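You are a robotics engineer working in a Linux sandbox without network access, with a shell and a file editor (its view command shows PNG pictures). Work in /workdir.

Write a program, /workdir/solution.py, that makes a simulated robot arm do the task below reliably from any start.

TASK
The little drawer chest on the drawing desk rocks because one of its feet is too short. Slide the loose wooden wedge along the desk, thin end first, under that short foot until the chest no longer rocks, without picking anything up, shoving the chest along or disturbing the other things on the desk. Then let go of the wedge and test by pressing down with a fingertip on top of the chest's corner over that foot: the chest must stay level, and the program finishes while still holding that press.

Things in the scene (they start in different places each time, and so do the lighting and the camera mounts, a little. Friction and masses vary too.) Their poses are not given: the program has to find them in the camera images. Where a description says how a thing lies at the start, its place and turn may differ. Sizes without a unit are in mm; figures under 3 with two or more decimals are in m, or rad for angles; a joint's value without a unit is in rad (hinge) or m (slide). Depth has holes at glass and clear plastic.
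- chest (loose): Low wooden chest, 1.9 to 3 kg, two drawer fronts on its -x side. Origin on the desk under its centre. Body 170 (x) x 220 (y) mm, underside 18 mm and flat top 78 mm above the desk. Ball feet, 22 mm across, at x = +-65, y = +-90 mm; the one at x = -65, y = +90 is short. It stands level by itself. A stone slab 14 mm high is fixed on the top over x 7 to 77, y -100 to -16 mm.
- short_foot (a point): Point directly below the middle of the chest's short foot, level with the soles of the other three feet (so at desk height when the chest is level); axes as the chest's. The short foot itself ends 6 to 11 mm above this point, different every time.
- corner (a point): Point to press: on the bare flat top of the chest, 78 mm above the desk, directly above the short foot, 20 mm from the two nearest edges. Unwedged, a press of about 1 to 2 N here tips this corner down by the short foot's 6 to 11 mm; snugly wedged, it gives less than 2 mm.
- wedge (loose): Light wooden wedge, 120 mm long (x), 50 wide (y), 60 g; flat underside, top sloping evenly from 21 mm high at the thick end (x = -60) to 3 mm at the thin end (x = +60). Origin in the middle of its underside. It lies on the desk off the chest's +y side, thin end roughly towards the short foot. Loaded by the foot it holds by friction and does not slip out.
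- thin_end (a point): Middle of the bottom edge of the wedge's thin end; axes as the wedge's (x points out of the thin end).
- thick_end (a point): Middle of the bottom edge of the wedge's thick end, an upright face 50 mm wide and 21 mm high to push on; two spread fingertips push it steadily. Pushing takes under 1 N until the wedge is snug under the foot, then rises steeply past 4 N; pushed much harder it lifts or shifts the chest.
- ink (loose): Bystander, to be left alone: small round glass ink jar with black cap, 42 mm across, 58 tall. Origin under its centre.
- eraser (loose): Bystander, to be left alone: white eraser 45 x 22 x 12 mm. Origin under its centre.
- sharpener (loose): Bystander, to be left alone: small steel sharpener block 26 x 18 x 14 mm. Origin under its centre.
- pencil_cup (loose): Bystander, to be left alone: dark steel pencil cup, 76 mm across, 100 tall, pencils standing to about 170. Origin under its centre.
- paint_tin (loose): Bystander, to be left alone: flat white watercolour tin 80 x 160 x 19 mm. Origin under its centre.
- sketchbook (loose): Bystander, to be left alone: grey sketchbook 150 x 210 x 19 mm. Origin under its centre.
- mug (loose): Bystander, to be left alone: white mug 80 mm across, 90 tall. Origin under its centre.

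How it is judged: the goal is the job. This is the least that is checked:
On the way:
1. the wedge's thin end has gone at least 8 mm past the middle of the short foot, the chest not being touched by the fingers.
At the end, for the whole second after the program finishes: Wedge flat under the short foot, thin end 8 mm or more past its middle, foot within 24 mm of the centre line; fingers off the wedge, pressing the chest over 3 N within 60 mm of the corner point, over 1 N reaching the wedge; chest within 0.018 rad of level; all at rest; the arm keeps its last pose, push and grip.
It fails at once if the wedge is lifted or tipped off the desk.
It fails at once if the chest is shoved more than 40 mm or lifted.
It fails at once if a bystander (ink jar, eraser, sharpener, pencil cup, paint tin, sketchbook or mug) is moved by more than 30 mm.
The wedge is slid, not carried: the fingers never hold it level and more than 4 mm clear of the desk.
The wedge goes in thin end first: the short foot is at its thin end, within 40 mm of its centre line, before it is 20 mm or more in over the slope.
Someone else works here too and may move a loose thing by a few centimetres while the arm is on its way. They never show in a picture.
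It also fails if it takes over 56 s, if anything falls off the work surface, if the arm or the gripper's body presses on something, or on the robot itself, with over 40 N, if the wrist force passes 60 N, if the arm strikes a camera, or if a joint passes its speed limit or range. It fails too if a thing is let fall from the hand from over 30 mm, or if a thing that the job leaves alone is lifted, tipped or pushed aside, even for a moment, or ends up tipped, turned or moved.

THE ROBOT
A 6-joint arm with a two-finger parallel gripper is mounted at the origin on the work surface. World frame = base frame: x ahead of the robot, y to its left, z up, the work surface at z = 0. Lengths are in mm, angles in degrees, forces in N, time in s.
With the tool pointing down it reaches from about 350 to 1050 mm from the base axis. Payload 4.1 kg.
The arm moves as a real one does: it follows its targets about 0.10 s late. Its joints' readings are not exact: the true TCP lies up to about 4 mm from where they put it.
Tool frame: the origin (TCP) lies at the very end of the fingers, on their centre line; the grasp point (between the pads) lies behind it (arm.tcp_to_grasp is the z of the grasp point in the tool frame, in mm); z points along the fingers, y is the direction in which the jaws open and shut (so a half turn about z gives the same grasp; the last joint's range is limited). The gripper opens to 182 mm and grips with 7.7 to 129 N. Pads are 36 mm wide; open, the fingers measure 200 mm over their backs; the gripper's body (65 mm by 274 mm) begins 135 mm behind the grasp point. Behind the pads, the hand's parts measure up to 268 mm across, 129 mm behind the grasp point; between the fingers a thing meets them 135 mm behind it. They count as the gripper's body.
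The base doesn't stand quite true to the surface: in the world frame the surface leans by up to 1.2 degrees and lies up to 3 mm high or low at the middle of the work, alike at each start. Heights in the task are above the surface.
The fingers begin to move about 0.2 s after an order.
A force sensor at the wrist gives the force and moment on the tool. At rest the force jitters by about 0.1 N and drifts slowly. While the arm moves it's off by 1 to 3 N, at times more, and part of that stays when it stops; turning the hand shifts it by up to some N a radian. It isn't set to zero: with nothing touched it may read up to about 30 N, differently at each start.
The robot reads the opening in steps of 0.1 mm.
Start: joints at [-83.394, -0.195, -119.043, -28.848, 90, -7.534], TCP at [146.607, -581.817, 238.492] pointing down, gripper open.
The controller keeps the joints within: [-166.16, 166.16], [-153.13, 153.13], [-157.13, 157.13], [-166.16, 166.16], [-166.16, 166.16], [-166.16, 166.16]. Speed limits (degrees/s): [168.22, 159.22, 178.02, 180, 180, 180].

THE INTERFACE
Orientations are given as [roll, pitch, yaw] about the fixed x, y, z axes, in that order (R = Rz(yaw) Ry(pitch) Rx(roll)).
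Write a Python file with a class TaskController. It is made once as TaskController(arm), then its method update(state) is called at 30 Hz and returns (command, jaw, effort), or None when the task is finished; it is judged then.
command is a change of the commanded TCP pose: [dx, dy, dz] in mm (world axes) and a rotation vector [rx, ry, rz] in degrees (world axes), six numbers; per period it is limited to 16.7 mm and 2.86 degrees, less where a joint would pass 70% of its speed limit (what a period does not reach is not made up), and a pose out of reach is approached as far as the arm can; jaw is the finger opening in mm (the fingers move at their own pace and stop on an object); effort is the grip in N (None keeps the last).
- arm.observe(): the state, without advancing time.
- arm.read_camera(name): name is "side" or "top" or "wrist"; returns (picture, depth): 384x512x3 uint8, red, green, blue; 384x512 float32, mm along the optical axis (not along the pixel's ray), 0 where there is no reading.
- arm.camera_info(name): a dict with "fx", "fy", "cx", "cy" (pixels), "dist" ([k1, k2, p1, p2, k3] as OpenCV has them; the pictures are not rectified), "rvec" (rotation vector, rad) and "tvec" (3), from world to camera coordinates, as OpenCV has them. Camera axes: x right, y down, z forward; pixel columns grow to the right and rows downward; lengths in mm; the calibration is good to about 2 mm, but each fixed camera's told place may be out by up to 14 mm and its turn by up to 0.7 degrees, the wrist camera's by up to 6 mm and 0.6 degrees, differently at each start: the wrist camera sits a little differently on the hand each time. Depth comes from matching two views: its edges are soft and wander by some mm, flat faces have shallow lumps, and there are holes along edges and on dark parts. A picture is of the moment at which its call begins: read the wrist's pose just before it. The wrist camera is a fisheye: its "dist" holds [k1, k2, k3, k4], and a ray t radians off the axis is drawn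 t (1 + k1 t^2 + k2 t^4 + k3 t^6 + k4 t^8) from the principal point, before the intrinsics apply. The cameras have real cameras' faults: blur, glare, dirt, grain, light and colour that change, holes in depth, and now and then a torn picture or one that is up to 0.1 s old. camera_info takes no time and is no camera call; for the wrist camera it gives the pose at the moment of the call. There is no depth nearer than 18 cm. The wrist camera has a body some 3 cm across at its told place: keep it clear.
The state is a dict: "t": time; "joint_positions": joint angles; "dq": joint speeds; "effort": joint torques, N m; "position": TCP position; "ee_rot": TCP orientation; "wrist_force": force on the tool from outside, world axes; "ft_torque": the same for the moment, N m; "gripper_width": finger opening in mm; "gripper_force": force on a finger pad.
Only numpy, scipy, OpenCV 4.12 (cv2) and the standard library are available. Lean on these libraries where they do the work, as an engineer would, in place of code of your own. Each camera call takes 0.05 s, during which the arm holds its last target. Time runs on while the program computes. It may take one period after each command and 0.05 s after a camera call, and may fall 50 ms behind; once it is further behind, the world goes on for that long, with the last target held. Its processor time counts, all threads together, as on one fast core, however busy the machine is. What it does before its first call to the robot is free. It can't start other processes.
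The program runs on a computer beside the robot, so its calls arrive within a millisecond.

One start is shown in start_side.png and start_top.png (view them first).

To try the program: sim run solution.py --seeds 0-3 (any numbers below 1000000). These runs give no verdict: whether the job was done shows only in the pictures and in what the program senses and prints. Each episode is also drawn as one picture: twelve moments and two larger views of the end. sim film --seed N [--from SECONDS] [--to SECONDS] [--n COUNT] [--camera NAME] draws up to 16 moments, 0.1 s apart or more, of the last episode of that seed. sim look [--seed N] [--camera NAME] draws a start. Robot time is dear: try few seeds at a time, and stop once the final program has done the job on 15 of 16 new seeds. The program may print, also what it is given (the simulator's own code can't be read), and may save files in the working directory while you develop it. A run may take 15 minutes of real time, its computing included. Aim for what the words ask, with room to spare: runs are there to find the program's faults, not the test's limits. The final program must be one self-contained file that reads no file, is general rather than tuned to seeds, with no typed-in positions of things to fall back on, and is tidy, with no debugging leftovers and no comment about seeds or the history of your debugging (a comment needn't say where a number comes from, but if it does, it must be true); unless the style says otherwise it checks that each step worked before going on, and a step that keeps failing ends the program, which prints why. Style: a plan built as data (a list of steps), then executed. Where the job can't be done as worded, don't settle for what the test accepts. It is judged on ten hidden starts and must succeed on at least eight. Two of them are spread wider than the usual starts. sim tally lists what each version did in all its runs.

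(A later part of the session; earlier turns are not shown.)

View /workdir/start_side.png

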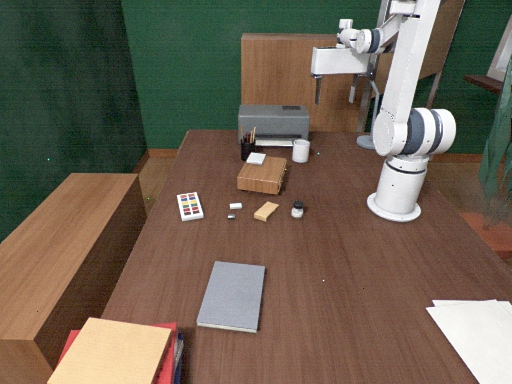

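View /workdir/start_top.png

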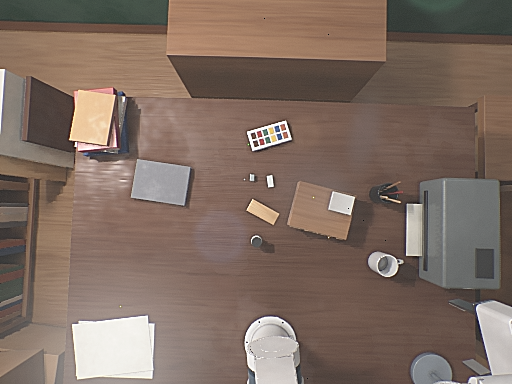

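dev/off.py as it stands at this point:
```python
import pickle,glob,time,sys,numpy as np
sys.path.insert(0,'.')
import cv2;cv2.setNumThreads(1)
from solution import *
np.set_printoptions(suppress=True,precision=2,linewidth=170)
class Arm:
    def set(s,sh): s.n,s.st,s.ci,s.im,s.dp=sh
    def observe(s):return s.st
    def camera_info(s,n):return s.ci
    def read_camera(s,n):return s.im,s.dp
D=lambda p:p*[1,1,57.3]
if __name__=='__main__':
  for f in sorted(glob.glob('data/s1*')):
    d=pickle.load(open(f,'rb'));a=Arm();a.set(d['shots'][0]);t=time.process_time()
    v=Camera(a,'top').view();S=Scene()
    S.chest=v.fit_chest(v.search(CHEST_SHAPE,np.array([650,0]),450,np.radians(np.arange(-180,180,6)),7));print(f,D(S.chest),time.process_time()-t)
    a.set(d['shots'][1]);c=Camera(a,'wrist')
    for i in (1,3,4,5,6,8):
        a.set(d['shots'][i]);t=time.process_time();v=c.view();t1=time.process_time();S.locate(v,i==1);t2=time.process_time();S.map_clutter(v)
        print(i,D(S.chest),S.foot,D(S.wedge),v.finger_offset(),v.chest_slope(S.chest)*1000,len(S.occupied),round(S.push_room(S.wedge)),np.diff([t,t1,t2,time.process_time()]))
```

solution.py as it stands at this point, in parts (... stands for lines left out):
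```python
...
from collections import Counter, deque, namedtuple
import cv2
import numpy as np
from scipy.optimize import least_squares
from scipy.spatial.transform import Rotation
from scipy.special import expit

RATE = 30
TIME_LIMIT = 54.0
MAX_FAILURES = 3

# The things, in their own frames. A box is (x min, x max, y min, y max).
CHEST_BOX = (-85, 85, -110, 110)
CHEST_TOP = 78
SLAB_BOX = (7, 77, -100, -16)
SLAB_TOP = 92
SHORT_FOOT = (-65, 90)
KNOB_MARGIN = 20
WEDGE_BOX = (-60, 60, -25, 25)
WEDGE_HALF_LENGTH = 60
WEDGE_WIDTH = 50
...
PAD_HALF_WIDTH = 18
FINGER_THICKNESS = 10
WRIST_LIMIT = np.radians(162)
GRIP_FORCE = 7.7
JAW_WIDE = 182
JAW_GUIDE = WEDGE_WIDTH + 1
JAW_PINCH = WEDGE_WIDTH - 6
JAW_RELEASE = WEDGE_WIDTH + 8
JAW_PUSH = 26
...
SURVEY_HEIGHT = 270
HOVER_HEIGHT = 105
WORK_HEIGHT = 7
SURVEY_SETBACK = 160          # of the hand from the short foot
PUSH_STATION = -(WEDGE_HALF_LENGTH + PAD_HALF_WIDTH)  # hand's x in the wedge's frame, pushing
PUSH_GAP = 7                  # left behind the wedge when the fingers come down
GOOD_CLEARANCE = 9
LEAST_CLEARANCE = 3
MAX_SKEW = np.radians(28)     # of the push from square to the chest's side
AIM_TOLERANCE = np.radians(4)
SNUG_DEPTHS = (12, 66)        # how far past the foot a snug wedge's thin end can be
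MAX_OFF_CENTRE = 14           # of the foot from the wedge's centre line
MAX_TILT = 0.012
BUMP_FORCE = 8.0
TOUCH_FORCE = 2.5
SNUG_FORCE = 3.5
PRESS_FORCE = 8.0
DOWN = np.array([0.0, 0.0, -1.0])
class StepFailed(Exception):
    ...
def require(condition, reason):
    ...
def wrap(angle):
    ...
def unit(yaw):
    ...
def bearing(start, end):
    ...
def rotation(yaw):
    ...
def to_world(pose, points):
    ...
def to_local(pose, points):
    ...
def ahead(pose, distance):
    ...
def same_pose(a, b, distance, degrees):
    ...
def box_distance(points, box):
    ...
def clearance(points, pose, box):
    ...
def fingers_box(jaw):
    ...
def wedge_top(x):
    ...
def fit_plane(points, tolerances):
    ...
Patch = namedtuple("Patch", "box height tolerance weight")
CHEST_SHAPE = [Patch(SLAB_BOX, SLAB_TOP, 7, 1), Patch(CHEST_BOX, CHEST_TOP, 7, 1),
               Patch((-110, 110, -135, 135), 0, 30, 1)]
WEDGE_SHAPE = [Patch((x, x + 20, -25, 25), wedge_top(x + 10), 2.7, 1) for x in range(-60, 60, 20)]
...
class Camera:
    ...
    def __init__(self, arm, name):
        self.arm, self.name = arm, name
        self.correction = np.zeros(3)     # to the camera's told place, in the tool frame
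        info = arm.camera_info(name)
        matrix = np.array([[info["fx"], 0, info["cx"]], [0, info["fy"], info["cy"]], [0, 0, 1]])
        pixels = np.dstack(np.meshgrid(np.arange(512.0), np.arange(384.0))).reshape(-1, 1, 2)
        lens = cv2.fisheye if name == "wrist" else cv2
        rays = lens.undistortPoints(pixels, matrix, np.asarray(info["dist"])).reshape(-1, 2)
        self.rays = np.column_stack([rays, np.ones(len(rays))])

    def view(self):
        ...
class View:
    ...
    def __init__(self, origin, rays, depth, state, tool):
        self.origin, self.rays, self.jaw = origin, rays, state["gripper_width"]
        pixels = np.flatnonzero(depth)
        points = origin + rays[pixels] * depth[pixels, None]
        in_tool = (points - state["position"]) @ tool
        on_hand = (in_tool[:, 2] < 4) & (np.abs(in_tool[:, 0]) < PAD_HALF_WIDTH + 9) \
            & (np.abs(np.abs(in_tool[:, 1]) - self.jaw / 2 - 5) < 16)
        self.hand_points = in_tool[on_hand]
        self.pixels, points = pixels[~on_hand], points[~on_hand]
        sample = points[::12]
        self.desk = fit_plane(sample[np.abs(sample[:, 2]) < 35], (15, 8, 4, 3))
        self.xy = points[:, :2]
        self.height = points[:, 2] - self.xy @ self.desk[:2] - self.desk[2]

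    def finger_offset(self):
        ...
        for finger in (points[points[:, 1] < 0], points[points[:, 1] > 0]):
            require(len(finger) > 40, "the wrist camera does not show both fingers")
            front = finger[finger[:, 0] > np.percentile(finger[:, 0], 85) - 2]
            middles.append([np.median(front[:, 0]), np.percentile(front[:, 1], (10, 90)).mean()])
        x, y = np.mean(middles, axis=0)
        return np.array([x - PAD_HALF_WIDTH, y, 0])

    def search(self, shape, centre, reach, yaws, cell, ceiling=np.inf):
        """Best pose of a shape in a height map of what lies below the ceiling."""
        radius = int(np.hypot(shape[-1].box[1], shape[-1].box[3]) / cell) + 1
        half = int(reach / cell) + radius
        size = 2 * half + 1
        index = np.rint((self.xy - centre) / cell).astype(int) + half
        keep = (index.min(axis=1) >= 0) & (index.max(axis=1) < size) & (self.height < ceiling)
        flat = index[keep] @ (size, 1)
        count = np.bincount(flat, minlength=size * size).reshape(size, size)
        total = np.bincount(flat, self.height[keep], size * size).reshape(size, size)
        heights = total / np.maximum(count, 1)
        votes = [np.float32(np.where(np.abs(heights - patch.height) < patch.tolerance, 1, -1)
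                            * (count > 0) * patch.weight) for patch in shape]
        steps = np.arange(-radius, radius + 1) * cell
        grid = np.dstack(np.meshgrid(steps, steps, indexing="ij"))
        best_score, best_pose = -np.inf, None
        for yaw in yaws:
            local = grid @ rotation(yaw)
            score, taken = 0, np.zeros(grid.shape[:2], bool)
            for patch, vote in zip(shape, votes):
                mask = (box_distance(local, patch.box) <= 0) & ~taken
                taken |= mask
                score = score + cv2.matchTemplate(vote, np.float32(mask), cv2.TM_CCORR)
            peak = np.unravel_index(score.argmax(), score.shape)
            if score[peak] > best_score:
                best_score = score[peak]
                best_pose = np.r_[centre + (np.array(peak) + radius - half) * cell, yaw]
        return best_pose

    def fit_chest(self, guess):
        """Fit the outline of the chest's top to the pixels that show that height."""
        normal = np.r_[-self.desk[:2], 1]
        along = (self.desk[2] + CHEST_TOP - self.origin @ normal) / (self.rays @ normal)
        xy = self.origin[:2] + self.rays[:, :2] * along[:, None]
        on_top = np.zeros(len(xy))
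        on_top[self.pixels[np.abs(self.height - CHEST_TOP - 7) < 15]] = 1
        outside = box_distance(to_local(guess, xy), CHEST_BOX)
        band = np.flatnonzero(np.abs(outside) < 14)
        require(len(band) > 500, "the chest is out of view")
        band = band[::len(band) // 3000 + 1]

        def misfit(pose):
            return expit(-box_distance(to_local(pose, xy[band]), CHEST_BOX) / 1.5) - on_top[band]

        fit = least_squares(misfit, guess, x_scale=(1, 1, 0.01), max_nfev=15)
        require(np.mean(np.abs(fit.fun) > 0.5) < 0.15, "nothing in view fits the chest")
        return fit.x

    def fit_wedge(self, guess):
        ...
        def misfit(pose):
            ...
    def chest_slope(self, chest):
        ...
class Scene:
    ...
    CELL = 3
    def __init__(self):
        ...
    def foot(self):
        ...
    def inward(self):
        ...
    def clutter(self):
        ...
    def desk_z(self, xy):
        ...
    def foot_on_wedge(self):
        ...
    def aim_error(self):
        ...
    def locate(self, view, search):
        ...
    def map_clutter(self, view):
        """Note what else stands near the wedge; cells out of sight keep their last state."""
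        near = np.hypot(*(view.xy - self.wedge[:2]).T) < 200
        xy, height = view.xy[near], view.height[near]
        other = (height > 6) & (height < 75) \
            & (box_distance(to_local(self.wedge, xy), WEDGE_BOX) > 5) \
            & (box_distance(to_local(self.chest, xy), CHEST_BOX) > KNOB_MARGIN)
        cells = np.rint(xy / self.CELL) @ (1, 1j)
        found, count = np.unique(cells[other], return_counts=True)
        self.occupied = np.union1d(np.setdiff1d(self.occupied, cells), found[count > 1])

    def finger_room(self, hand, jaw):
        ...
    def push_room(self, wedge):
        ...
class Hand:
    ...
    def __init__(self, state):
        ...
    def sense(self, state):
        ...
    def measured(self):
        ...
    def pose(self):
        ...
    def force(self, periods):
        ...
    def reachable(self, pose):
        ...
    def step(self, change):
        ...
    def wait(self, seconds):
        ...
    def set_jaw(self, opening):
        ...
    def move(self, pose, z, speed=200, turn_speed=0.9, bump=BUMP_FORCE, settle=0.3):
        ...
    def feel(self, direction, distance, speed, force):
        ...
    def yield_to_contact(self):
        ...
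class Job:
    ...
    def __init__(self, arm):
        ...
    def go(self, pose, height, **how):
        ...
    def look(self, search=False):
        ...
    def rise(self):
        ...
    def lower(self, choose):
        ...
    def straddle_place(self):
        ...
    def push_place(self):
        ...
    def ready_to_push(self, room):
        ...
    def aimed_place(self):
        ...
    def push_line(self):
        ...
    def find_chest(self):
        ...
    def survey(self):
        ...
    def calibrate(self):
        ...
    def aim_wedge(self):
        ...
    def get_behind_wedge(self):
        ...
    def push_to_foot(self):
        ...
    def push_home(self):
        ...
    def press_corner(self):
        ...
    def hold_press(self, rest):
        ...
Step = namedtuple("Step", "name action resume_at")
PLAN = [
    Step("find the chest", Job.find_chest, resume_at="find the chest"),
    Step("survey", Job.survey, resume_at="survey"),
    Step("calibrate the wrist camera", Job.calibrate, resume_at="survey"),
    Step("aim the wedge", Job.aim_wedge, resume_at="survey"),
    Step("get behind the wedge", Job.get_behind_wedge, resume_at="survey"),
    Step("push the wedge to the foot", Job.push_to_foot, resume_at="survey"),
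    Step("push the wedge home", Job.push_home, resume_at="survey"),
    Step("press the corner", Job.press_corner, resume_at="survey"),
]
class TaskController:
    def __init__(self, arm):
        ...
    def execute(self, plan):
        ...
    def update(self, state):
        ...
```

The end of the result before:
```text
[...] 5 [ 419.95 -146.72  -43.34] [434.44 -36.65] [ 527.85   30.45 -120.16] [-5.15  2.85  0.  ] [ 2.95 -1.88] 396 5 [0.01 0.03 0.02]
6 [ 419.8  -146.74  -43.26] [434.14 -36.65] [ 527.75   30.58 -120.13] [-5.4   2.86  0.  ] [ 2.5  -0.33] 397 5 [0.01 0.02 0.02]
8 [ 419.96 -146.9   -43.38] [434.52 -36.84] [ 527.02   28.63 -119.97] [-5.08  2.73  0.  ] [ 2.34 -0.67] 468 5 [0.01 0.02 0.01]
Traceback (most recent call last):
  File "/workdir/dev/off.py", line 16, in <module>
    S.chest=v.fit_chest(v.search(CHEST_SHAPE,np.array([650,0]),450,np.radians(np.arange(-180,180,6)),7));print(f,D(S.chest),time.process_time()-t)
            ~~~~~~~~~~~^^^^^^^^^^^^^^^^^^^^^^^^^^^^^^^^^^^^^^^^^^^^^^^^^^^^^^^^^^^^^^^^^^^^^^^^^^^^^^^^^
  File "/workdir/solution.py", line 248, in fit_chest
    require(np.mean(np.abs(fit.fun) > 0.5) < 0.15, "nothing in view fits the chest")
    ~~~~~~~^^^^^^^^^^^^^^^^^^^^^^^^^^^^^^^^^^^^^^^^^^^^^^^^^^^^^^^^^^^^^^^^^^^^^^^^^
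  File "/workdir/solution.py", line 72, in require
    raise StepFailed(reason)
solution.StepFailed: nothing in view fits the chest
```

```bash
cd /workdir; cat > dev/off2.py <<'E'
from off import *
for f in sorted(glob.glob('data/s[01]*')):
    d=pickle.load(open(f,'rb'));a=Arm()
    a.set(d['shots'][0] if 'shots' in d else ('top',d['st'],d['top'][0][1],*d['top'][0][0]))
    v=Camera(a,'top').view();g=v.search(CHEST_SHAPE,np.array([650,0]),450,np.radians(np.arange(-180,180,6)),7)
    try:r=D(v.fit_chest(g))
    except StepFailed as e:r=e
    print(f,D(g),r,d.get('chest'),v.desk)
rows=[]
for f in sorted(glob.glob('data/s1*')):
    d=pickle.load(open(f,'rb'));a=Arm();S=Scene();S.chest=np.r_[d['chest'][0],d['chest'][1]]
    a.set(d['shots'][1]);c=Camera(a,'wrist');row=[]
    for i in (1,3,5,8):
        a.set(d['shots'][i]);v=c.view();S.locate(v,i==1);S.map_clutter(v)
        print(i,S.foot,D(S.chest)[2].round(1),D(S.wedge),v.finger_offset())
        im=np.zeros((480,480,3),np.uint8);L=lambda p:np.clip((to_local(S.wedge,p)[:,::-1]*-1.2+240).astype(int),0,479)
        q=L(v.xy);im[q[:,1],q[:,0]]=cv2.applyColorMap(np.clip(v.height*2.5+20,0,255).astype(np.uint8),cv2.COLORMAP_TURBO)[:,0]
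        for p in L(S.clutter):cv2.circle(im,tuple(map(int,p)),1,(255,255,255))
        for P,b in((S.wedge,WEDGE_BOX),(S.chest,CHEST_BOX)):cv2.polylines(im,[(to_local(S.wedge,to_world(P,[(b[0],b[2]),(b[1],b[2]),(b[1],b[3]),(b[0],b[3])]))[:,::-1]*-1.2+240).astype(np.int32)],True,(0,255,0))
        row.append(im)
    rows.append(np.hstack(row))
cv2.imwrite('pics/a.png',np.vstack(rows))
E
python3 dev/off2.py
```

View /workdir/pics/a.png

```text
data/s0_1799213534964727139.pkl [608. -42. -18.] [602.34 -44.54 -17.16] None [0.01 0.01 0.14]
data/s0_1799213534989477967.pkl [608. -77.  18.] [609.   -72.53  15.5 ] None [ 0.    0.   12.71]
data/s0_1799213535004491218.pkl [ 601. -168.  -24.] [ 601.72 -167.25  -27.55] None [-0.    0.01 -2.18]
data/s0_1799213535078123550.pkl [629.  -7.   0.] [627.92  -6.03   1.06] None [-0.    0.02 -0.9 ]
data/s0_1799213538583274577.pkl [ 552. -105.  -42.] nothing in view fits the chest None [-0.    0.01 -7.57]
data/s0_1799213538750444017.pkl [566.  14. -18.] [566.72  15.98 -22.56] None [  0.     0.01 -10.22]
data/s1_402.pkl [ 405. -161.  -42.] [ 405.95 -155.18  -43.03] (array([ 402.63, -156.66]), np.float64(-0.753225579532637)) [-0.    0.01  2.21]
data/s1_496.pkl [503.  49. -18.] nothing in view fits the chest (array([496.27,  46.47]), np.float64(-0.2874564148990273)) [ 0.    0.01 -6.42]
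data/s1_531.pkl [ 538. -175.  -18.] nothing in view fits the chest (array([ 531.6 , -178.09]), np.float64(-0.28777040159154765)) [ 0.01  0.01 -3.65]
data/s1_629.pkl [636.  -7.  18.] [634.29  -3.5   16.47] (array([629.89,  -6.77]), np.float64(0.23836936258182306)) [0.01 0.01 1.42]
1 [431.13 -37.89] -43.3 [ 526.49   31.63 -120.18] [-5.21  2.78  0.  ]
3 [432.32 -37.49] -43.3 [ 527.12   31.06 -119.8 ] [-5.1   2.71  0.  ]
5 [434.79 -37.04] -43.3 [ 527.72   30.46 -120.02] [-5.15  2.85  0.  ]
8 [434.35 -36.76] -43.4 [ 527.01   28.63 -119.84] [-5.08  2.73  0.  ]
1 [452.37 138.68] -16.5 [ 504.86  273.26 -112.01] [-1.17 -2.51  0.  ]
3 [452.99 141.84] -16.8 [ 505.26  273.68 -112.4 ] [-1.19 -2.27  0.  ]
5 [453.39 142.73] -16.4 [ 505.33  274.33 -112.06] [-1.05 -2.16  0.  ]
8 [453.22 142.75] -16.4 [ 504.8   272.64 -112.62] [-0.99 -2.24  0.  ]
1 [472.89 -75.32] -16.6 [482.51  39.75 -92.8 ] [2.59 5.58 0.  ]
3 [473.47 -74.17] -16.1 [483.92  39.31 -92.19] [2.7 5.6 0. ]
5 [474.91 -73.62] -16.5 [484.33  38.95 -92.24] [2.68 5.62 0.  ]
8 [475.08 -73.78] -16.4 [484.22  39.93 -91.59] [2.59 5.35 0.  ]
1 [549.94  70.56] 17.1 [532.25 218.24 -85.64] [-1.62  1.39  0.  ]
3 [549.74  72.9 ] 17.0 [532.92 219.29 -85.77] [-1.57  1.3   0.  ]
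5 [550.19  75.48] 16.7 [533.34 219.78 -85.04] [-1.5   1.35  0.  ]
8 [550.4  75.4] 16.9 [533.83 218.27 -85.95] [-1.48  1.11  0.  ]
```

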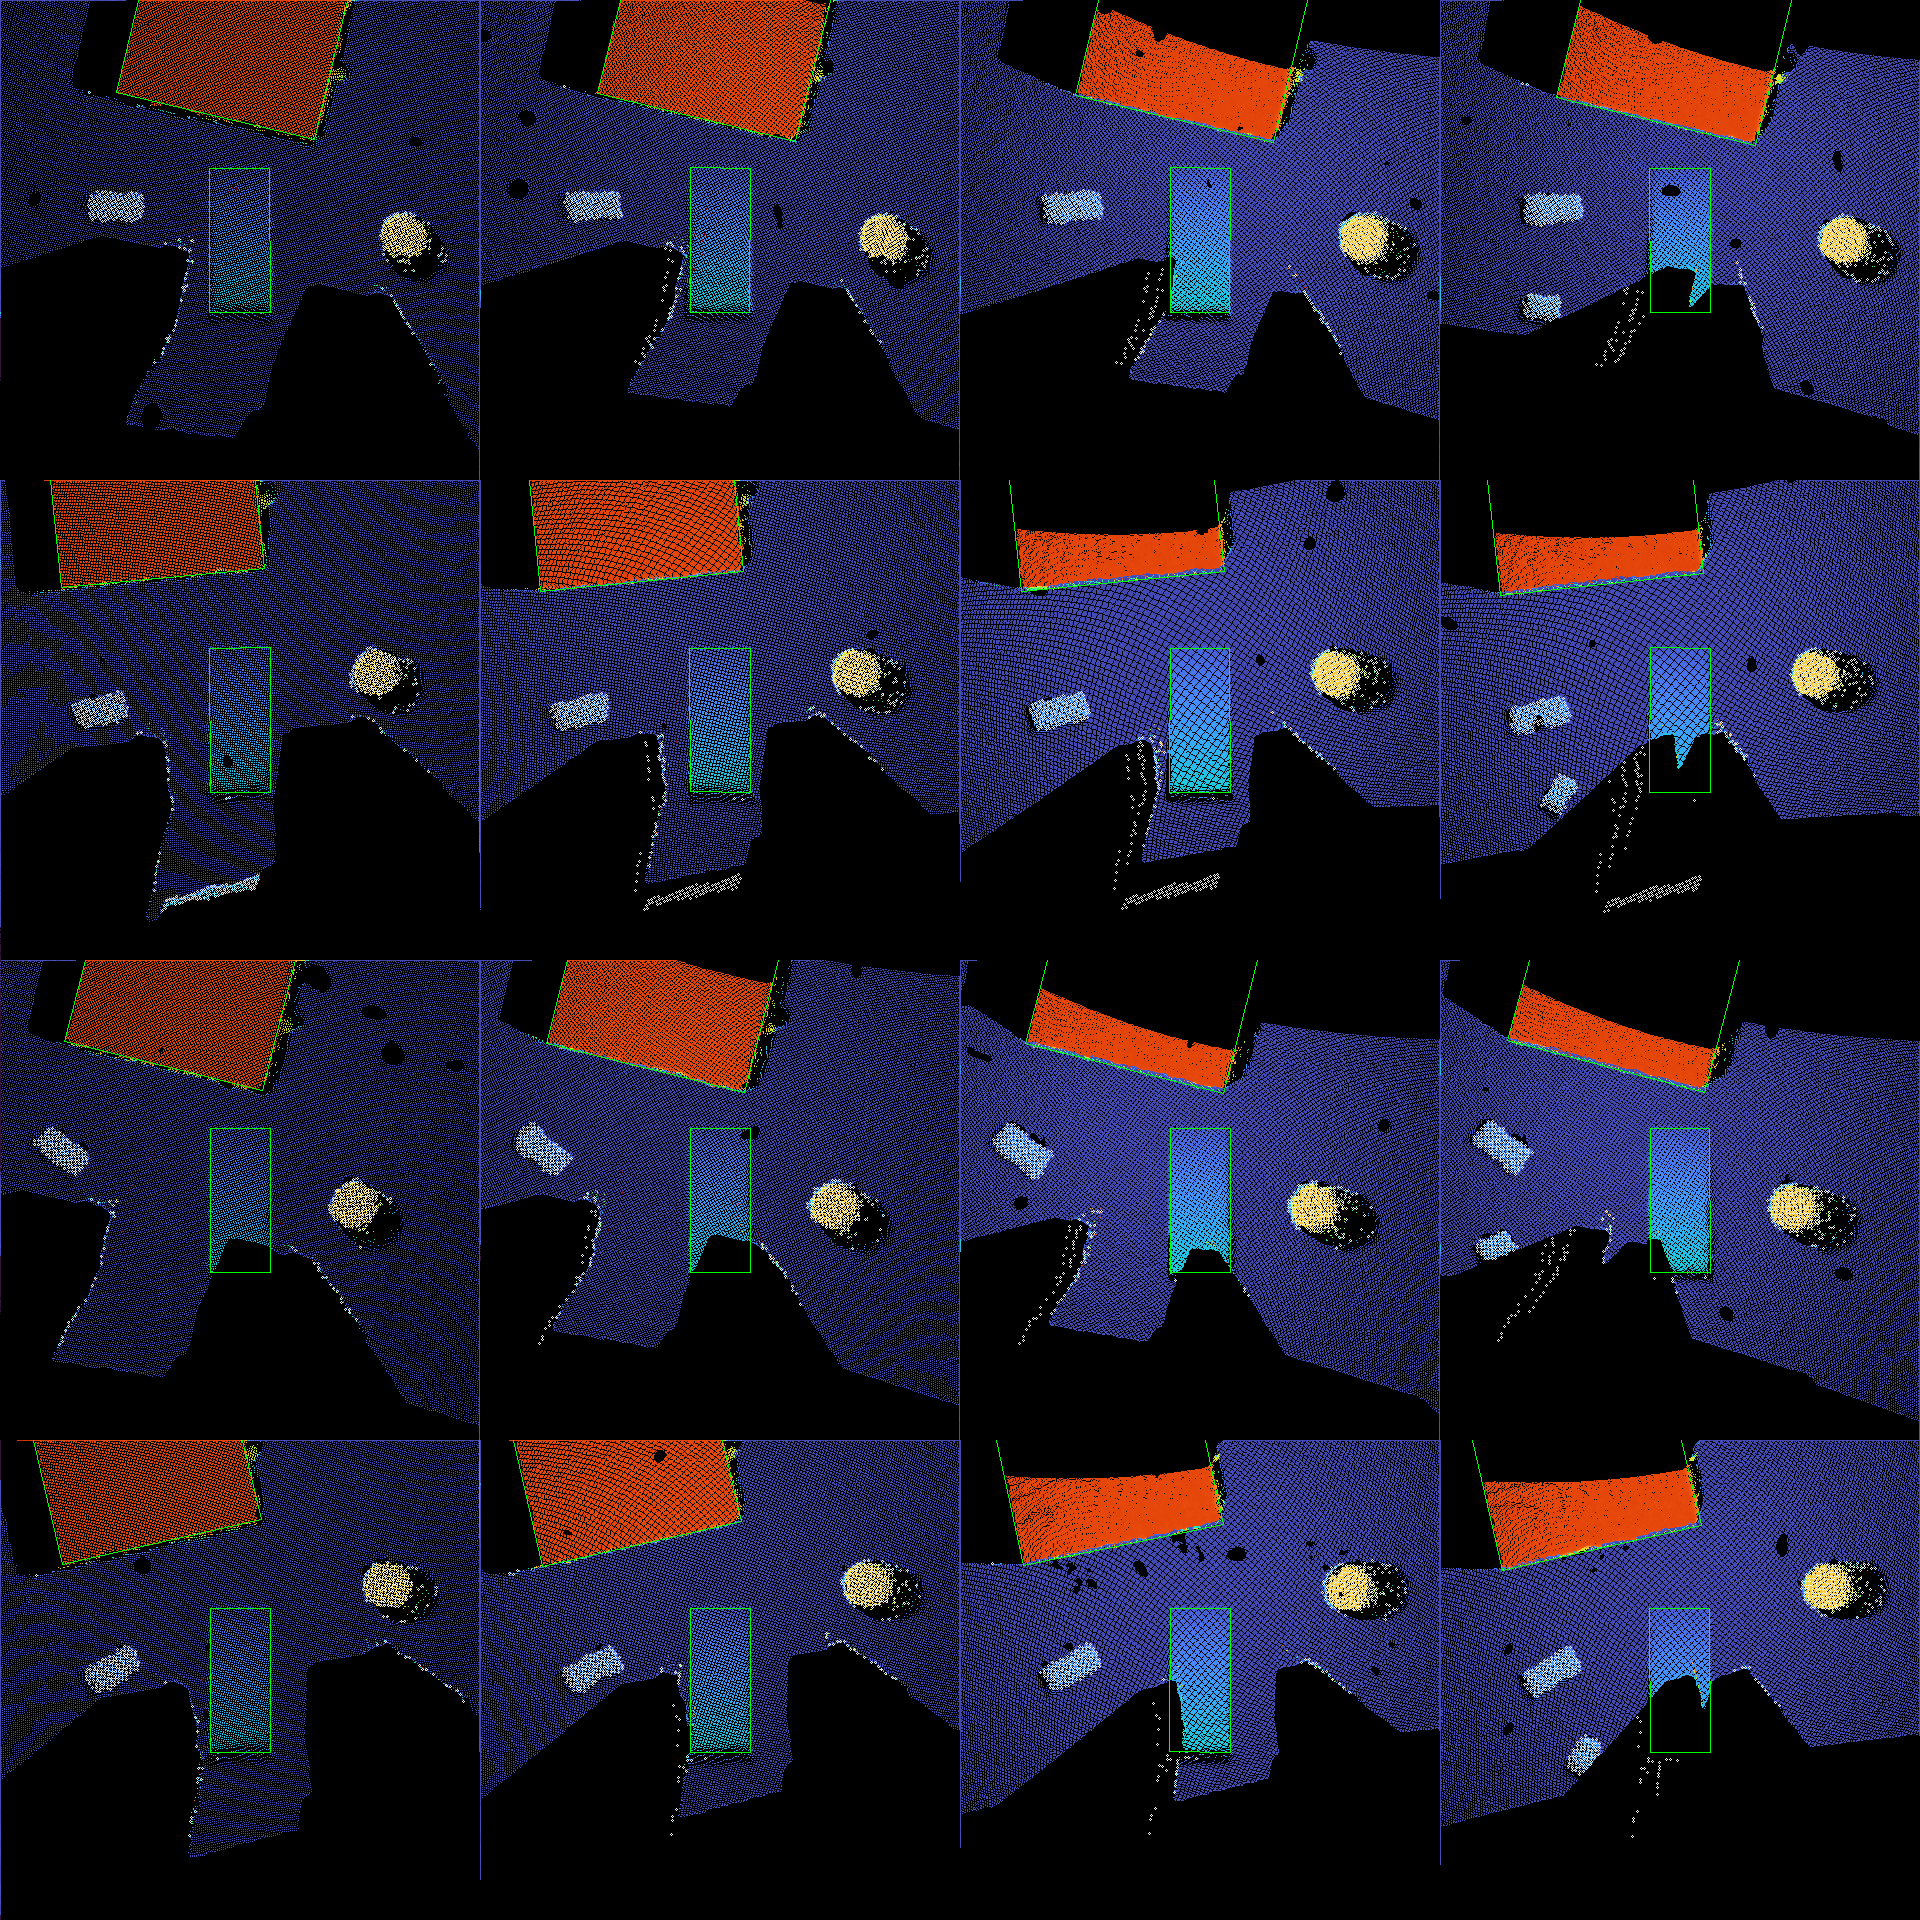

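```bash
cd /workdir; python3 - <<'E'
s=open('solution.py').read()
def R(a,b):
    global s
    assert s.count(a)==1,a
    s=s.replace(a,b)
R('''np.abs(self.height - CHEST_TOP - 7) < 15]]''','''(self.height > CHEST_TOP - 6) & (self.height < SLAB_TOP + 8)]]''')
R('''        require(np.mean(np.abs(fit.fun) > 0.5) < 0.15, "nothing in view fits the chest")''','''        require(np.mean(np.abs(fit.fun) > 0.97) < 0.2, "nothing in view fits the chest")''')
R('''        near = np.hypot(*(view.xy - self.wedge[:2]).T) < 200
        xy, height = view.xy[near], view.height[near]
        other = (height > 6) & (height < 75) \\
            & (box_distance(to_local(self.wedge, xy), WEDGE_BOX) > 5) \\
            & (box_distance(to_local(self.chest, xy), CHEST_BOX) > KNOB_MARGIN)
        cells = np.rint(xy / self.CELL) @ (1, 1j)
        found, count = np.unique(cells[other], return_counts=True)
        self.occupied = np.union1d(np.setdiff1d(self.occupied, cells), found[count > 1])
''','''        near = np.hypot(*(view.xy - self.wedge[:2]).T) < 220
        known = (box_distance(to_local(self.wedge, view.xy), WEDGE_BOX) < 4) \\
            | (box_distance(to_local(self.chest, view.xy), CHEST_BOX) < KNOB_MARGIN)
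        other = view.without_streaks(near & ~known & (view.height > 5))
        free = near & (known | (view.height < 3))
        cells = np.rint(view.xy / self.CELL) @ (1, 1j)
        self.occupied = np.union1d(np.setdiff1d(self.occupied, cells[free]), cells[other])
''')
R('''    def search(self, shape''','''    def without_streaks(self, chosen):
        """Drop from a choice of points the thin lines of false depth that run along edges."""
        mask = np.zeros(PICTURE_SHAPE, np.uint8)
        mask.flat[self.pixels[chosen]] = 1
        return cv2.morphologyEx(mask, cv2.MORPH_OPEN, np.ones((5, 5))).flat[self.pixels] > 0

    def search(self, shape''')
R('''np.dstack(np.meshgrid(np.arange(512.0), np.arange(384.0))).reshape(-1, 1, 2)''','''np.dstack(np.indices(PICTURE_SHAPE, float)[::-1]).reshape(-1, 1, 2)''')
R('''MAX_FAILURES = 3
''','''MAX_FAILURES = 3
PICTURE_SHAPE = (384, 512)
''')
open('solution.py','w').write(s)
E
python3 dev/off2.py | head -14
cat > dev/log.py <<'E'
import pickle,time
exec(open('/workdir/solution.py').read())
np.set_printoptions(suppress=True,precision=1,linewidth=170)
_TC=TaskController
class Spy:
    def __init__(s,a):s.a=a;s.shots=[]
    def observe(s):s.st=s.a.observe();return s.st
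    def camera_info(s,n):s.ci=s.a.camera_info(n);return s.ci
    def read_camera(s,n):
        r=s.a.read_camera(n);s.shots.append((n,s.st,s.ci,r[0],r[1]));return r
def _w(st):
    def f(j):
        yield from st.action(j)
        S=j.scene;D=lambda p:p*[1,1,57.3]
        print(f"{j.hand.state['t']:.1f} {st.name}: chest",D(S.chest),*(() if S.wedge is None else('wedge',D(S.wedge),'foot',np.array(S.foot_on_wedge()),'aim %.1f room %.0f'%(57.3*S.aim_error(),S.push_room(S.wedge)),'J6 %.0f'%j.hand.state['joint_positions'][5],'desk %.1f'%S.desk_z(S.wedge))))
    return Step(st.name,f,st.resume_at)
PLAN=[_w(s) for s in PLAN]
class TaskController(_TC):
    def __init__(s,arm):s.spy=Spy(arm);s.L=[];super().__init__(s.spy)
    def update(s,st):
        r=super().update(st);h=s.job.hand
        s.L.append(np.r_[st['t'],h.measured(),h.target,st['wrist_force'],st['gripper_width'],st['gripper_force']])
        if r is None:
            n='data/r_%d.pkl'%abs(s.L[0][9]*1000);print(n)
            pickle.dump(dict(L=np.array(s.L),shots=s.spy.shots,desk=s.job.scene.desk),open(n,'wb'))
        return r
E
sim run dev/log.py --seeds 19,22
```

```text
data/s0_1799213534964727139.pkl [608. -42. -18.] [602.8  -44.88 -17.24] None [0.01 0.01 0.14]
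data/s0_1799213534989477967.pkl [608. -77.  18.] [610.13 -72.29  15.26] None [ 0.    0.   12.71]
data/s0_1799213535004491218.pkl [ 601. -168.  -24.] [ 602.06 -168.13  -27.63] None [-0.    0.01 -2.18]
data/s0_1799213535078123550.pkl [629.  -7.   0.] [628.47  -5.83   0.93] None [-0.    0.02 -0.9 ]
data/s0_1799213538583274577.pkl [ 552. -105.  -42.] [ 551.16 -107.9   -41.92] None [-0.    0.01 -7.57]
data/s0_1799213538750444017.pkl [566.  14. -18.] [567.61  16.05 -22.45] None [  0.     0.01 -10.22]
data/s1_402.pkl [ 405. -161.  -42.] [ 405.33 -155.25  -42.55] (array([ 402.63, -156.66]), np.float64(-0.753225579532637)) [-0.    0.01  2.21]
data/s1_496.pkl [503.  49. -18.] [500.78  47.89 -16.58] (array([496.27,  46.47]), np.float64(-0.2874564148990273)) [ 0.    0.01 -6.42]
data/s1_531.pkl [ 538. -175.  -18.] [ 535.31 -176.53  -17.5 ] (array([ 531.6 , -178.09]), np.float64(-0.28777040159154765)) [ 0.01  0.01 -3.65]
data/s1_629.pkl [636.  -7.  18.] [635.05  -3.72  16.62] (array([629.89,  -6.77]), np.float64(0.23836936258182306)) [0.01 0.01 1.42]
1 [431.48 -38.31] -43.3 [ 526.51   31.6  -120.15] [-5.21  2.78  0.  ]
3 [432.23 -38.31] -43.1 [ 527.09   31.01 -119.73] [-5.1   2.71  0.  ]
5 [434.62 -37.04] -43.4 [ 527.64   30.29 -120.12] [-5.15  2.85  0.  ]
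8 [434.82 -37.29] -43.4 [ 527.01   28.6  -119.96] [-5.08  2.73  0.  ]
seed 19: stopped at 9.60 s: the force at the wrist passed 60 N (9.6 s, 0.42 s of it while the program computed)
  peaks (forces smoothed over 0.04 s; joint_speed as a share of its limit): {'wrist_N': 60.03, 'joint_speed': 0.48}
  printed:
    0.1 find the chest: chest [502.2  49.9 -16.3]
    3.9 survey: chest [489.6  34.3 -16.8] wedge [ 504.7  272.2 -112.3] foot [-82.5   2.8] aim 1.1 room 23 J6 130 desk 0.4
    4.8 calibrate the wrist camera: chest [486.8  34.1 -16.7] wedge [ 502.3  272.  -111.6] foot [-82.8   0.8] aim 0.3 room 25 J6 130 desk 0.4
    4.8 aim the wedge: chest [486.8  34.1 -16.7] wedge [ 502.3  272.  -111.6] foot [-82.8   0.8] aim 0.3 room 25 J6 130 desk 0.4
seed 22: stopped at 8.98 s: the force at the wrist passed 60 N (8.98 s, 0.16 s of it while the program computed)
  peaks (forces smoothed over 0.04 s; joint_speed as a share of its limit): {'wrist_N': 60.03, 'joint_speed': 0.42}
  printed:
    0.1 find the chest: chest [635.   -4.5  18.1]
    3.5 survey: chest [639.2   4.4  17.1] wedge [533.1 219.  -85.7] foot [-88.7   6.3] aim 2.4 room 43 J6 87 desk -0.3
    4.4 calibrate the wrist camera: chest [641.2   3.7  17.2] wedge [535.  217.6 -86.8] foot [-87.9   9.3] aim 3.6 room -0 J6 87 desk -0.3
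seed 19 drawn, picture: /workdir/pics/film_12_19.png
seed 22 drawn, picture: /workdir/pics/film_12_22.png
2 run
```

```bash
cd /workdir; python3 - <<'E'
s=open('dev/log.py').read()
s=s.replace("        if r is None:\n","        if len(s.L)==1:s.f=open('data/t_%d.txt'%abs(s.L[0][9]*1000),'w')\n        s.f.write(' '.join('%.3f'%x for x in s.L[-1])+'\\n');s.f.flush()\n        if r is None:\n")
s=s.replace("s.shots.append((n,s.st,s.ci,r[0],r[1]));","s.shots.append((n,s.st,s.ci,r[0],r[1]));s.k=getattr(s,'k',None) or open('data/p_%d.pkl'%abs(s.st['position'][0]*1e6%1e5),'wb');pickle.dump(s.shots[-1],s.k);s.k.flush();")
s=s.replace("shots=s.spy.shots,","")
s=s.replace("s.shots=[]","s.shots=[];s.k=None")
open('dev/log.py','w').write(s)
E
sim run dev/log.py --seeds 22 | head -3; tail -50 data/t_*.txt
```

View /workdir/pics/film_12_22.png

```text
seed 22: stopped at 8.98 s: the force at the wrist passed 60 N (8.98 s, 0.16 s of it while the program computed)
  peaks (forces smoothed over 0.04 s; joint_speed as a share of its limit): {'wrist_N': 60.03, 'joint_speed': 0.42}
  printed:
7.325 531.767 257.367 9.741 -1.497 532.775 258.155 10.729 -1.497 -3.674 -8.384 -14.722 75.933 0.000
7.358 531.766 257.365 9.739 -1.497 532.775 258.155 10.729 -1.497 -3.742 -8.469 -14.771 75.933 0.000
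7.392 531.772 257.366 9.745 -1.497 532.775 258.155 10.673 -1.497 -3.544 -8.398 -14.794 75.933 0.000
7.425 531.767 257.367 9.742 -1.497 532.775 258.155 10.562 -1.497 -3.772 -8.473 -14.833 75.933 0.000
7.458 531.767 257.367 9.741 -1.497 532.775 258.155 10.396 -1.497 -3.545 -8.460 -14.863 75.933 0.000
7.492 531.769 257.366 9.743 -1.497 532.775 258.155 10.173 -1.497 -3.580 -8.426 -14.712 75.933 0.000
7.525 531.768 257.365 9.742 -1.497 532.775 258.155 9.896 -1.497 -3.663 -8.444 -14.810 75.933 0.000
7.558 531.768 257.363 9.741 -1.497 532.775 258.155 9.562 -1.497 -3.742 -8.400 -14.727 75.933 0.000
7.592 531.904 257.412 9.840 -1.497 532.775 258.155 9.229 -1.497 -4.101 -8.465 -15.192 75.933 0.000
7.625 532.276 257.531 10.116 -1.497 532.775 258.155 8.896 -1.497 -3.705 -8.347 -14.676 75.933 0.000
7.658 532.585 257.635 10.348 -1.497 532.775 258.155 8.562 -1.497 -3.523 -8.179 -14.869 75.933 0.000
7.692 532.842 257.718 10.538 -1.497 532.775 258.155 8.229 -1.497 -3.617 -8.218 -14.475 75.933 0.000
7.725 533.104 257.806 10.733 -1.497 532.775 258.155 7.896 -1.497 -3.583 -8.039 -14.728 75.933 0.000
7.758 533.369 257.891 10.930 -1.497 532.775 258.155 7.562 -1.497 -3.729 -7.830 -14.783 75.933 0.000
7.792 533.629 257.980 11.081 -1.497 532.775 258.155 7.229 -1.497 -3.487 -8.067 -14.325 75.933 0.000
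7.825 533.781 258.027 11.006 -1.497 532.775 258.155 6.896 -1.497 -3.614 -8.058 -14.194 75.933 0.000
7.858 533.805 258.036 10.701 -1.497 532.775 258.155 6.562 -1.497 -3.690 -8.182 -14.256 75.933 0.000
7.892 533.735 258.012 10.222 -1.497 532.775 258.155 6.229 -1.497 -3.567 -8.410 -14.105 75.933 0.000
7.925 533.617 257.971 9.636 -1.497 532.775 258.155 5.896 -1.497 -3.539 -8.137 -14.492 75.933 0.000
7.958 533.469 257.923 9.000 -1.497 532.775 258.155 5.562 -1.497 -3.653 -8.085 -14.523 75.933 0.000
7.992 533.330 257.878 8.367 -1.497 532.775 258.155 5.229 -1.497 -3.711 -8.266 -14.541 75.933 0.000
8.025 533.204 257.838 7.758 -1.497 532.775 258.155 4.896 -1.497 -3.900 -8.265 -14.543 75.933 0.000
8.058 533.099 257.805 7.191 -1.497 532.775 258.155 4.562 -1.497 -3.682 -8.278 -14.526 75.933 0.000
8.092 533.024 257.781 6.675 -1.497 532.775 258.155 4.229 -1.497 -3.989 -8.469 -14.434 75.933 0.000
8.125 532.967 257.760 6.199 -1.497 532.775 258.155 3.896 -1.497 -3.616 -8.413 -14.546 75.933 0.000
8.158 532.928 257.747 5.765 -1.497 532.775 258.155 3.562 -1.497 -3.683 -8.293 -14.546 75.933 0.000
8.192 532.901 257.740 5.359 -1.497 532.775 258.155 3.229 -1.497 -3.955 -8.306 -14.591 75.933 0.000
8.225 532.894 257.737 4.985 -1.497 532.775 258.155 2.896 -1.497 -3.582 -8.365 -14.466 75.933 0.000
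8.258 532.895 257.738 4.625 -1.497 532.775 258.155 2.562 -1.497 -3.415 -8.294 -14.520 75.933 0.000
8.292 532.895 257.735 4.275 -1.497 532.775 258.155 2.229 -1.497 -3.313 -8.368 -14.464 75.933 0.000
8.325 532.901 257.736 3.931 -1.497 532.775 258.155 1.896 -1.497 -3.206 -8.355 -14.593 75.933 0.000
8.358 532.905 257.739 3.594 -1.497 532.775 258.155 1.562 -1.497 -3.432 -8.422 -14.616 75.933 0.000
8.392 532.916 257.743 3.261 -1.497 532.775 258.155 1.229 -1.497 -3.679 -8.455 -14.577 75.933 0.000
8.425 532.922 257.746 2.925 -1.497 532.775 258.155 0.896 -1.497 -3.976 -8.521 -14.701 75.933 0.000
8.458 532.933 257.748 2.594 -1.497 532.775 258.155 0.562 -1.497 -3.781 -8.233 -14.823 75.933 0.000
8.492 532.936 257.749 2.256 -1.497 532.775 258.155 0.229 -1.497 -3.796 -8.433 -14.797 75.933 0.000
8.525 532.944 257.750 1.924 -1.497 532.775 258.155 -0.104 -1.497 -3.774 -8.694 -14.924 75.933 0.000
8.558 532.952 257.755 1.592 -1.497 532.775 258.155 -0.438 -1.497 -3.914 -8.582 -14.883 75.933 0.000
8.592 532.957 257.756 1.258 -1.497 532.775 258.155 -0.771 -1.497 -3.591 -8.654 -14.676 75.933 0.000
8.625 532.960 257.759 0.925 -1.497 532.775 258.155 -1.104 -1.497 -3.704 -8.317 -14.669 75.933 0.000
8.658 532.970 257.761 0.595 -1.497 532.775 258.155 -1.438 -1.497 -3.486 -8.174 -14.712 75.933 0.000
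8.692 532.972 257.764 0.260 -1.497 532.775 258.155 -1.771 -1.497 -3.680 -8.347 -14.626 75.933 0.000
8.725 532.982 257.763 -0.068 -1.497 532.775 258.155 -2.104 -1.497 -3.772 -8.399 -14.356 75.933 0.000
8.758 532.986 257.765 -0.401 -1.497 532.775 258.155 -2.438 -1.497 -3.892 -8.405 -14.558 75.933 0.000
8.792 532.992 257.769 -0.731 -1.497 532.775 258.155 -2.771 -1.497 -3.852 -8.205 -14.454 75.933 0.000
8.825 532.994 257.770 -1.064 -1.497 532.775 258.155 -3.104 -1.497 -3.488 -8.650 -14.500 75.933 0.000
8.858 533.000 257.769 -1.396 -1.497 532.775 258.155 -3.438 -1.497 -3.809 -8.476 -14.258 75.933 0.000
8.892 533.063 257.792 -1.629 -1.497 532.871 258.034 -2.835 -1.497 -15.411 -12.857 3.874 75.933 8.986
8.925 533.149 257.821 -1.718 -1.497 532.967 257.913 -2.232 -1.497 -36.703 -20.611 34.209 75.933 24.470
8.958 533.164 257.823 -1.730 -1.497 533.063 257.792 -1.629 -1.497 -41.251 -22.291 39.507 75.933 27.020
```

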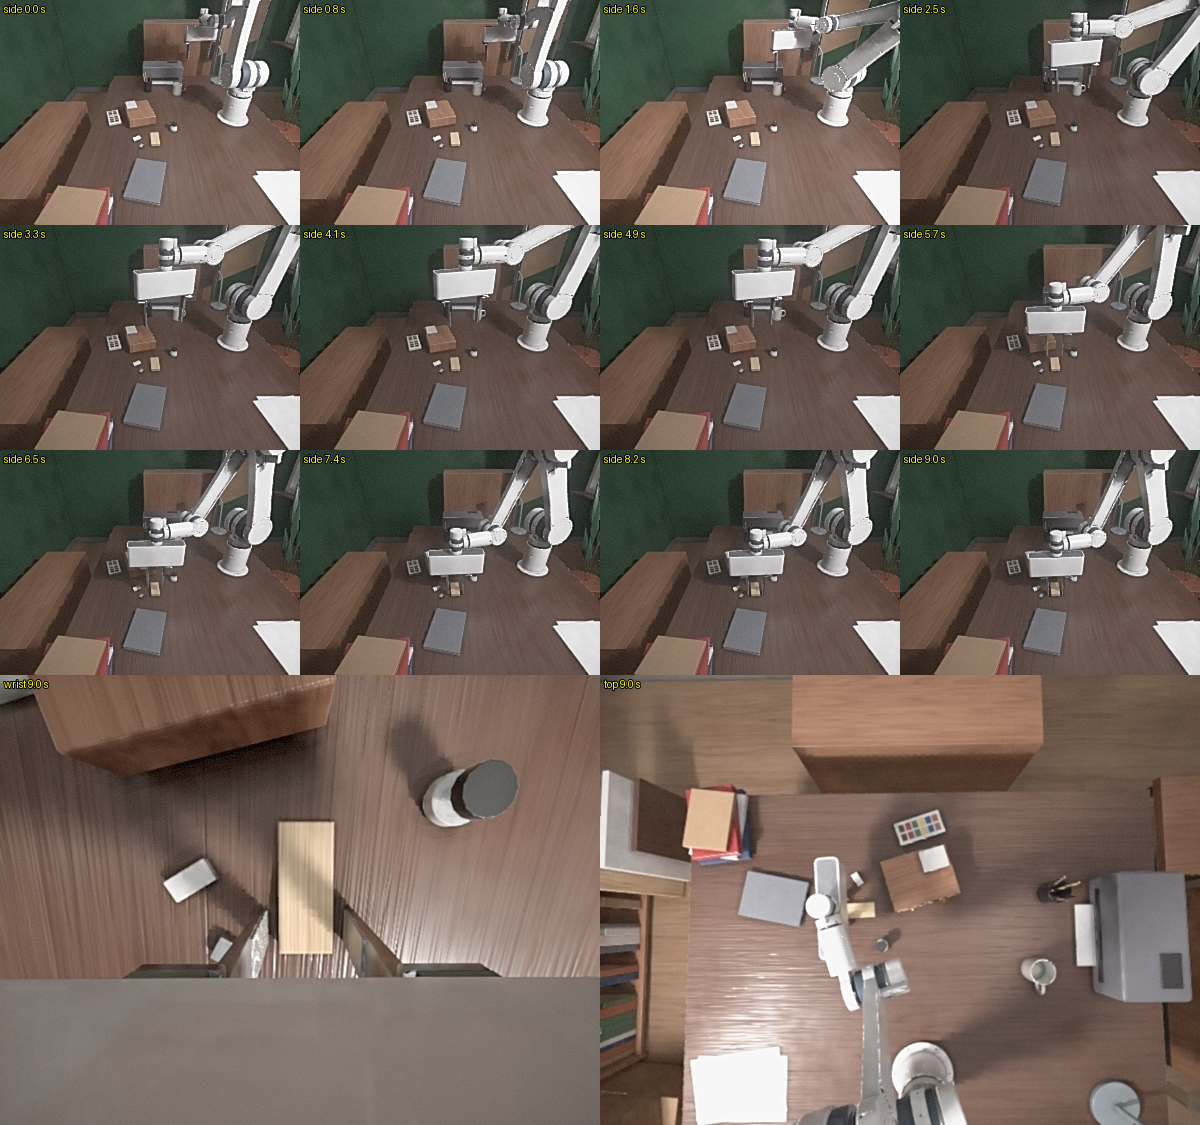

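```bash
cd /workdir; cat > dev/off3.py <<'E'
from off import *
import solution
def load(f):
    L=[];h=open(f,'rb')
    while 1:
        try:L.append(pickle.load(h))
        except Exception:return L
def est(v):
    P=v.hand_points;out=[]
    for F in (P[P[:,1]<0],P[P[:,1]>0]):
        m=F[(F[:,2]>-65)&(F[:,2]<-12)&(F[:,0]>5)];x=np.median(m[m[:,0]>np.percentile(m[:,0],85)-2][:,0])
        G=F[(abs(F[:,0]-x)<1.5)&(F[:,2]>-40)]
        out+=[np.percentile(G[:,2],90),np.percentile(G[:,2],96),len(G)]
    return np.array(out)
if __name__=='__main__':
  sets=[[s for s in pickle.load(open(f,'rb'))['shots'] if s[0]=='wrist'] for f in sorted(glob.glob('data/s1*'))]+[load(f)[1:] for f in glob.glob('data/p_*')]
  for S in sets:
    a=Arm();a.set(S[0]);c=Camera(a,'wrist');print()
    for sh in S:
        a.set(sh);v=c.view();p=sh[1]['position']
        print(round(v.jaw),round(p[2]),est(v),'desk %.1f'%(v.desk@[p[0],p[1],1]))
E
sed -i 's/(in_tool\[:, 2\] < 4)/(in_tool[:, 2] < 8)/' solution.py; python3 dev/off3.py
```

```text

80 241 [-10.16  -6.54 143.    -7.85  -6.34 204.  ] desk -5.0
80 150 [ -8.26  -3.06 180.    -7.31  -6.44 195.  ] desk -4.7
80 150 [ -9.8   -6.59 147.    -6.73  -3.95 201.  ] desk -4.7
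80 76 [-19.03 -16.34 143.    -6.69  -3.69 222.  ] desk -4.4
80 76 [ -8.26  -4.45 171.    -6.22  -5.69 217.  ] desk -4.4
26 76 [ -7.    -4.15 189.    -8.76  -5.53 186.  ] desk -4.4

80 241 [ -9.36  -7.4  179.   -10.81  -9.08 192.  ] desk -0.3
80 150 [-11.81  -9.46 175.   -10.01  -8.01 187.  ] desk -0.2
80 150 [-11.    -7.99 171.   -11.36  -9.55 177.  ] desk -0.2
80 75 [-11.51  -7.06 179.    -9.31  -8.93 188.  ] desk 0.1
80 75 [ -9.89  -6.18 171.    -9.71  -7.22 194.  ] desk 0.1
26 75 [-10.48  -8.58 187.   -12.88 -11.1  173.  ] desk 0.1

80 241 [-11.54  -7.28 175.   -10.56  -7.41 165.  ] desk -1.1
80 151 [-10.86  -7.07 182.    -8.9   -3.64 167.  ] desk -0.9
80 150 [ -9.97  -8.65 182.   -11.35  -9.94 157.  ] desk -1.0
80 76 [-10.04  -6.19 181.   -10.67  -6.34 185.  ] desk -0.7
80 76 [-11.81  -8.54 149.   -10.22  -8.51 158.  ] desk -0.7
26 76 [ -9.35  -6.93 158.    -9.13  -5.95 194.  ] desk -0.7

80 241 [-11.01  -7.93 177.    -8.37  -5.4  195.  ] desk -0.8
80 151 [-10.59  -7.82 152.   -10.99  -7.44 194.  ] desk -1.0
80 150 [-10.07  -7.72 175.    -9.28  -6.33 169.  ] desk -1.0
80 76 [-10.6   -7.58 170.    -8.16  -4.81 181.  ] desk -1.1
80 76 [-11.08  -8.99 167.    -7.85  -5.9  195.  ] desk -1.1
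26 76 [ -7.68  -3.33 146.    -7.56  -6.07 198.  ] desk -1.1

182 270 [ -8.26  -6.22 157.    -7.46  -5.8  199.  ] desk -0.3
182 271 [ -7.61  -3.45 168.    -8.14  -5.53 189.  ] desk -0.3
100 271 [-10.73  -7.07 170.    -8.14  -6.25 176.  ] desk -0.3
100 271 [-10.01  -7.57 197.    -6.72  -3.12 190.  ] desk -0.3
100 271 [-10.16  -7.49 181.    -7.77  -4.97 197.  ] desk -0.3
100 271 [-10.59  -8.26 175.    -7.39  -3.49 180.  ] desk -0.3
100 271 [-10.15  -7.75 204.    -8.63  -7.06 178.  ] desk -0.3
76 105 [-10.34  -7.32 188.   -10.09  -8.29 201.  ] desk -0.6
76 105 [ -7.4   -5.26 184.    -8.73  -1.88 206.  ] desk -0.6
```

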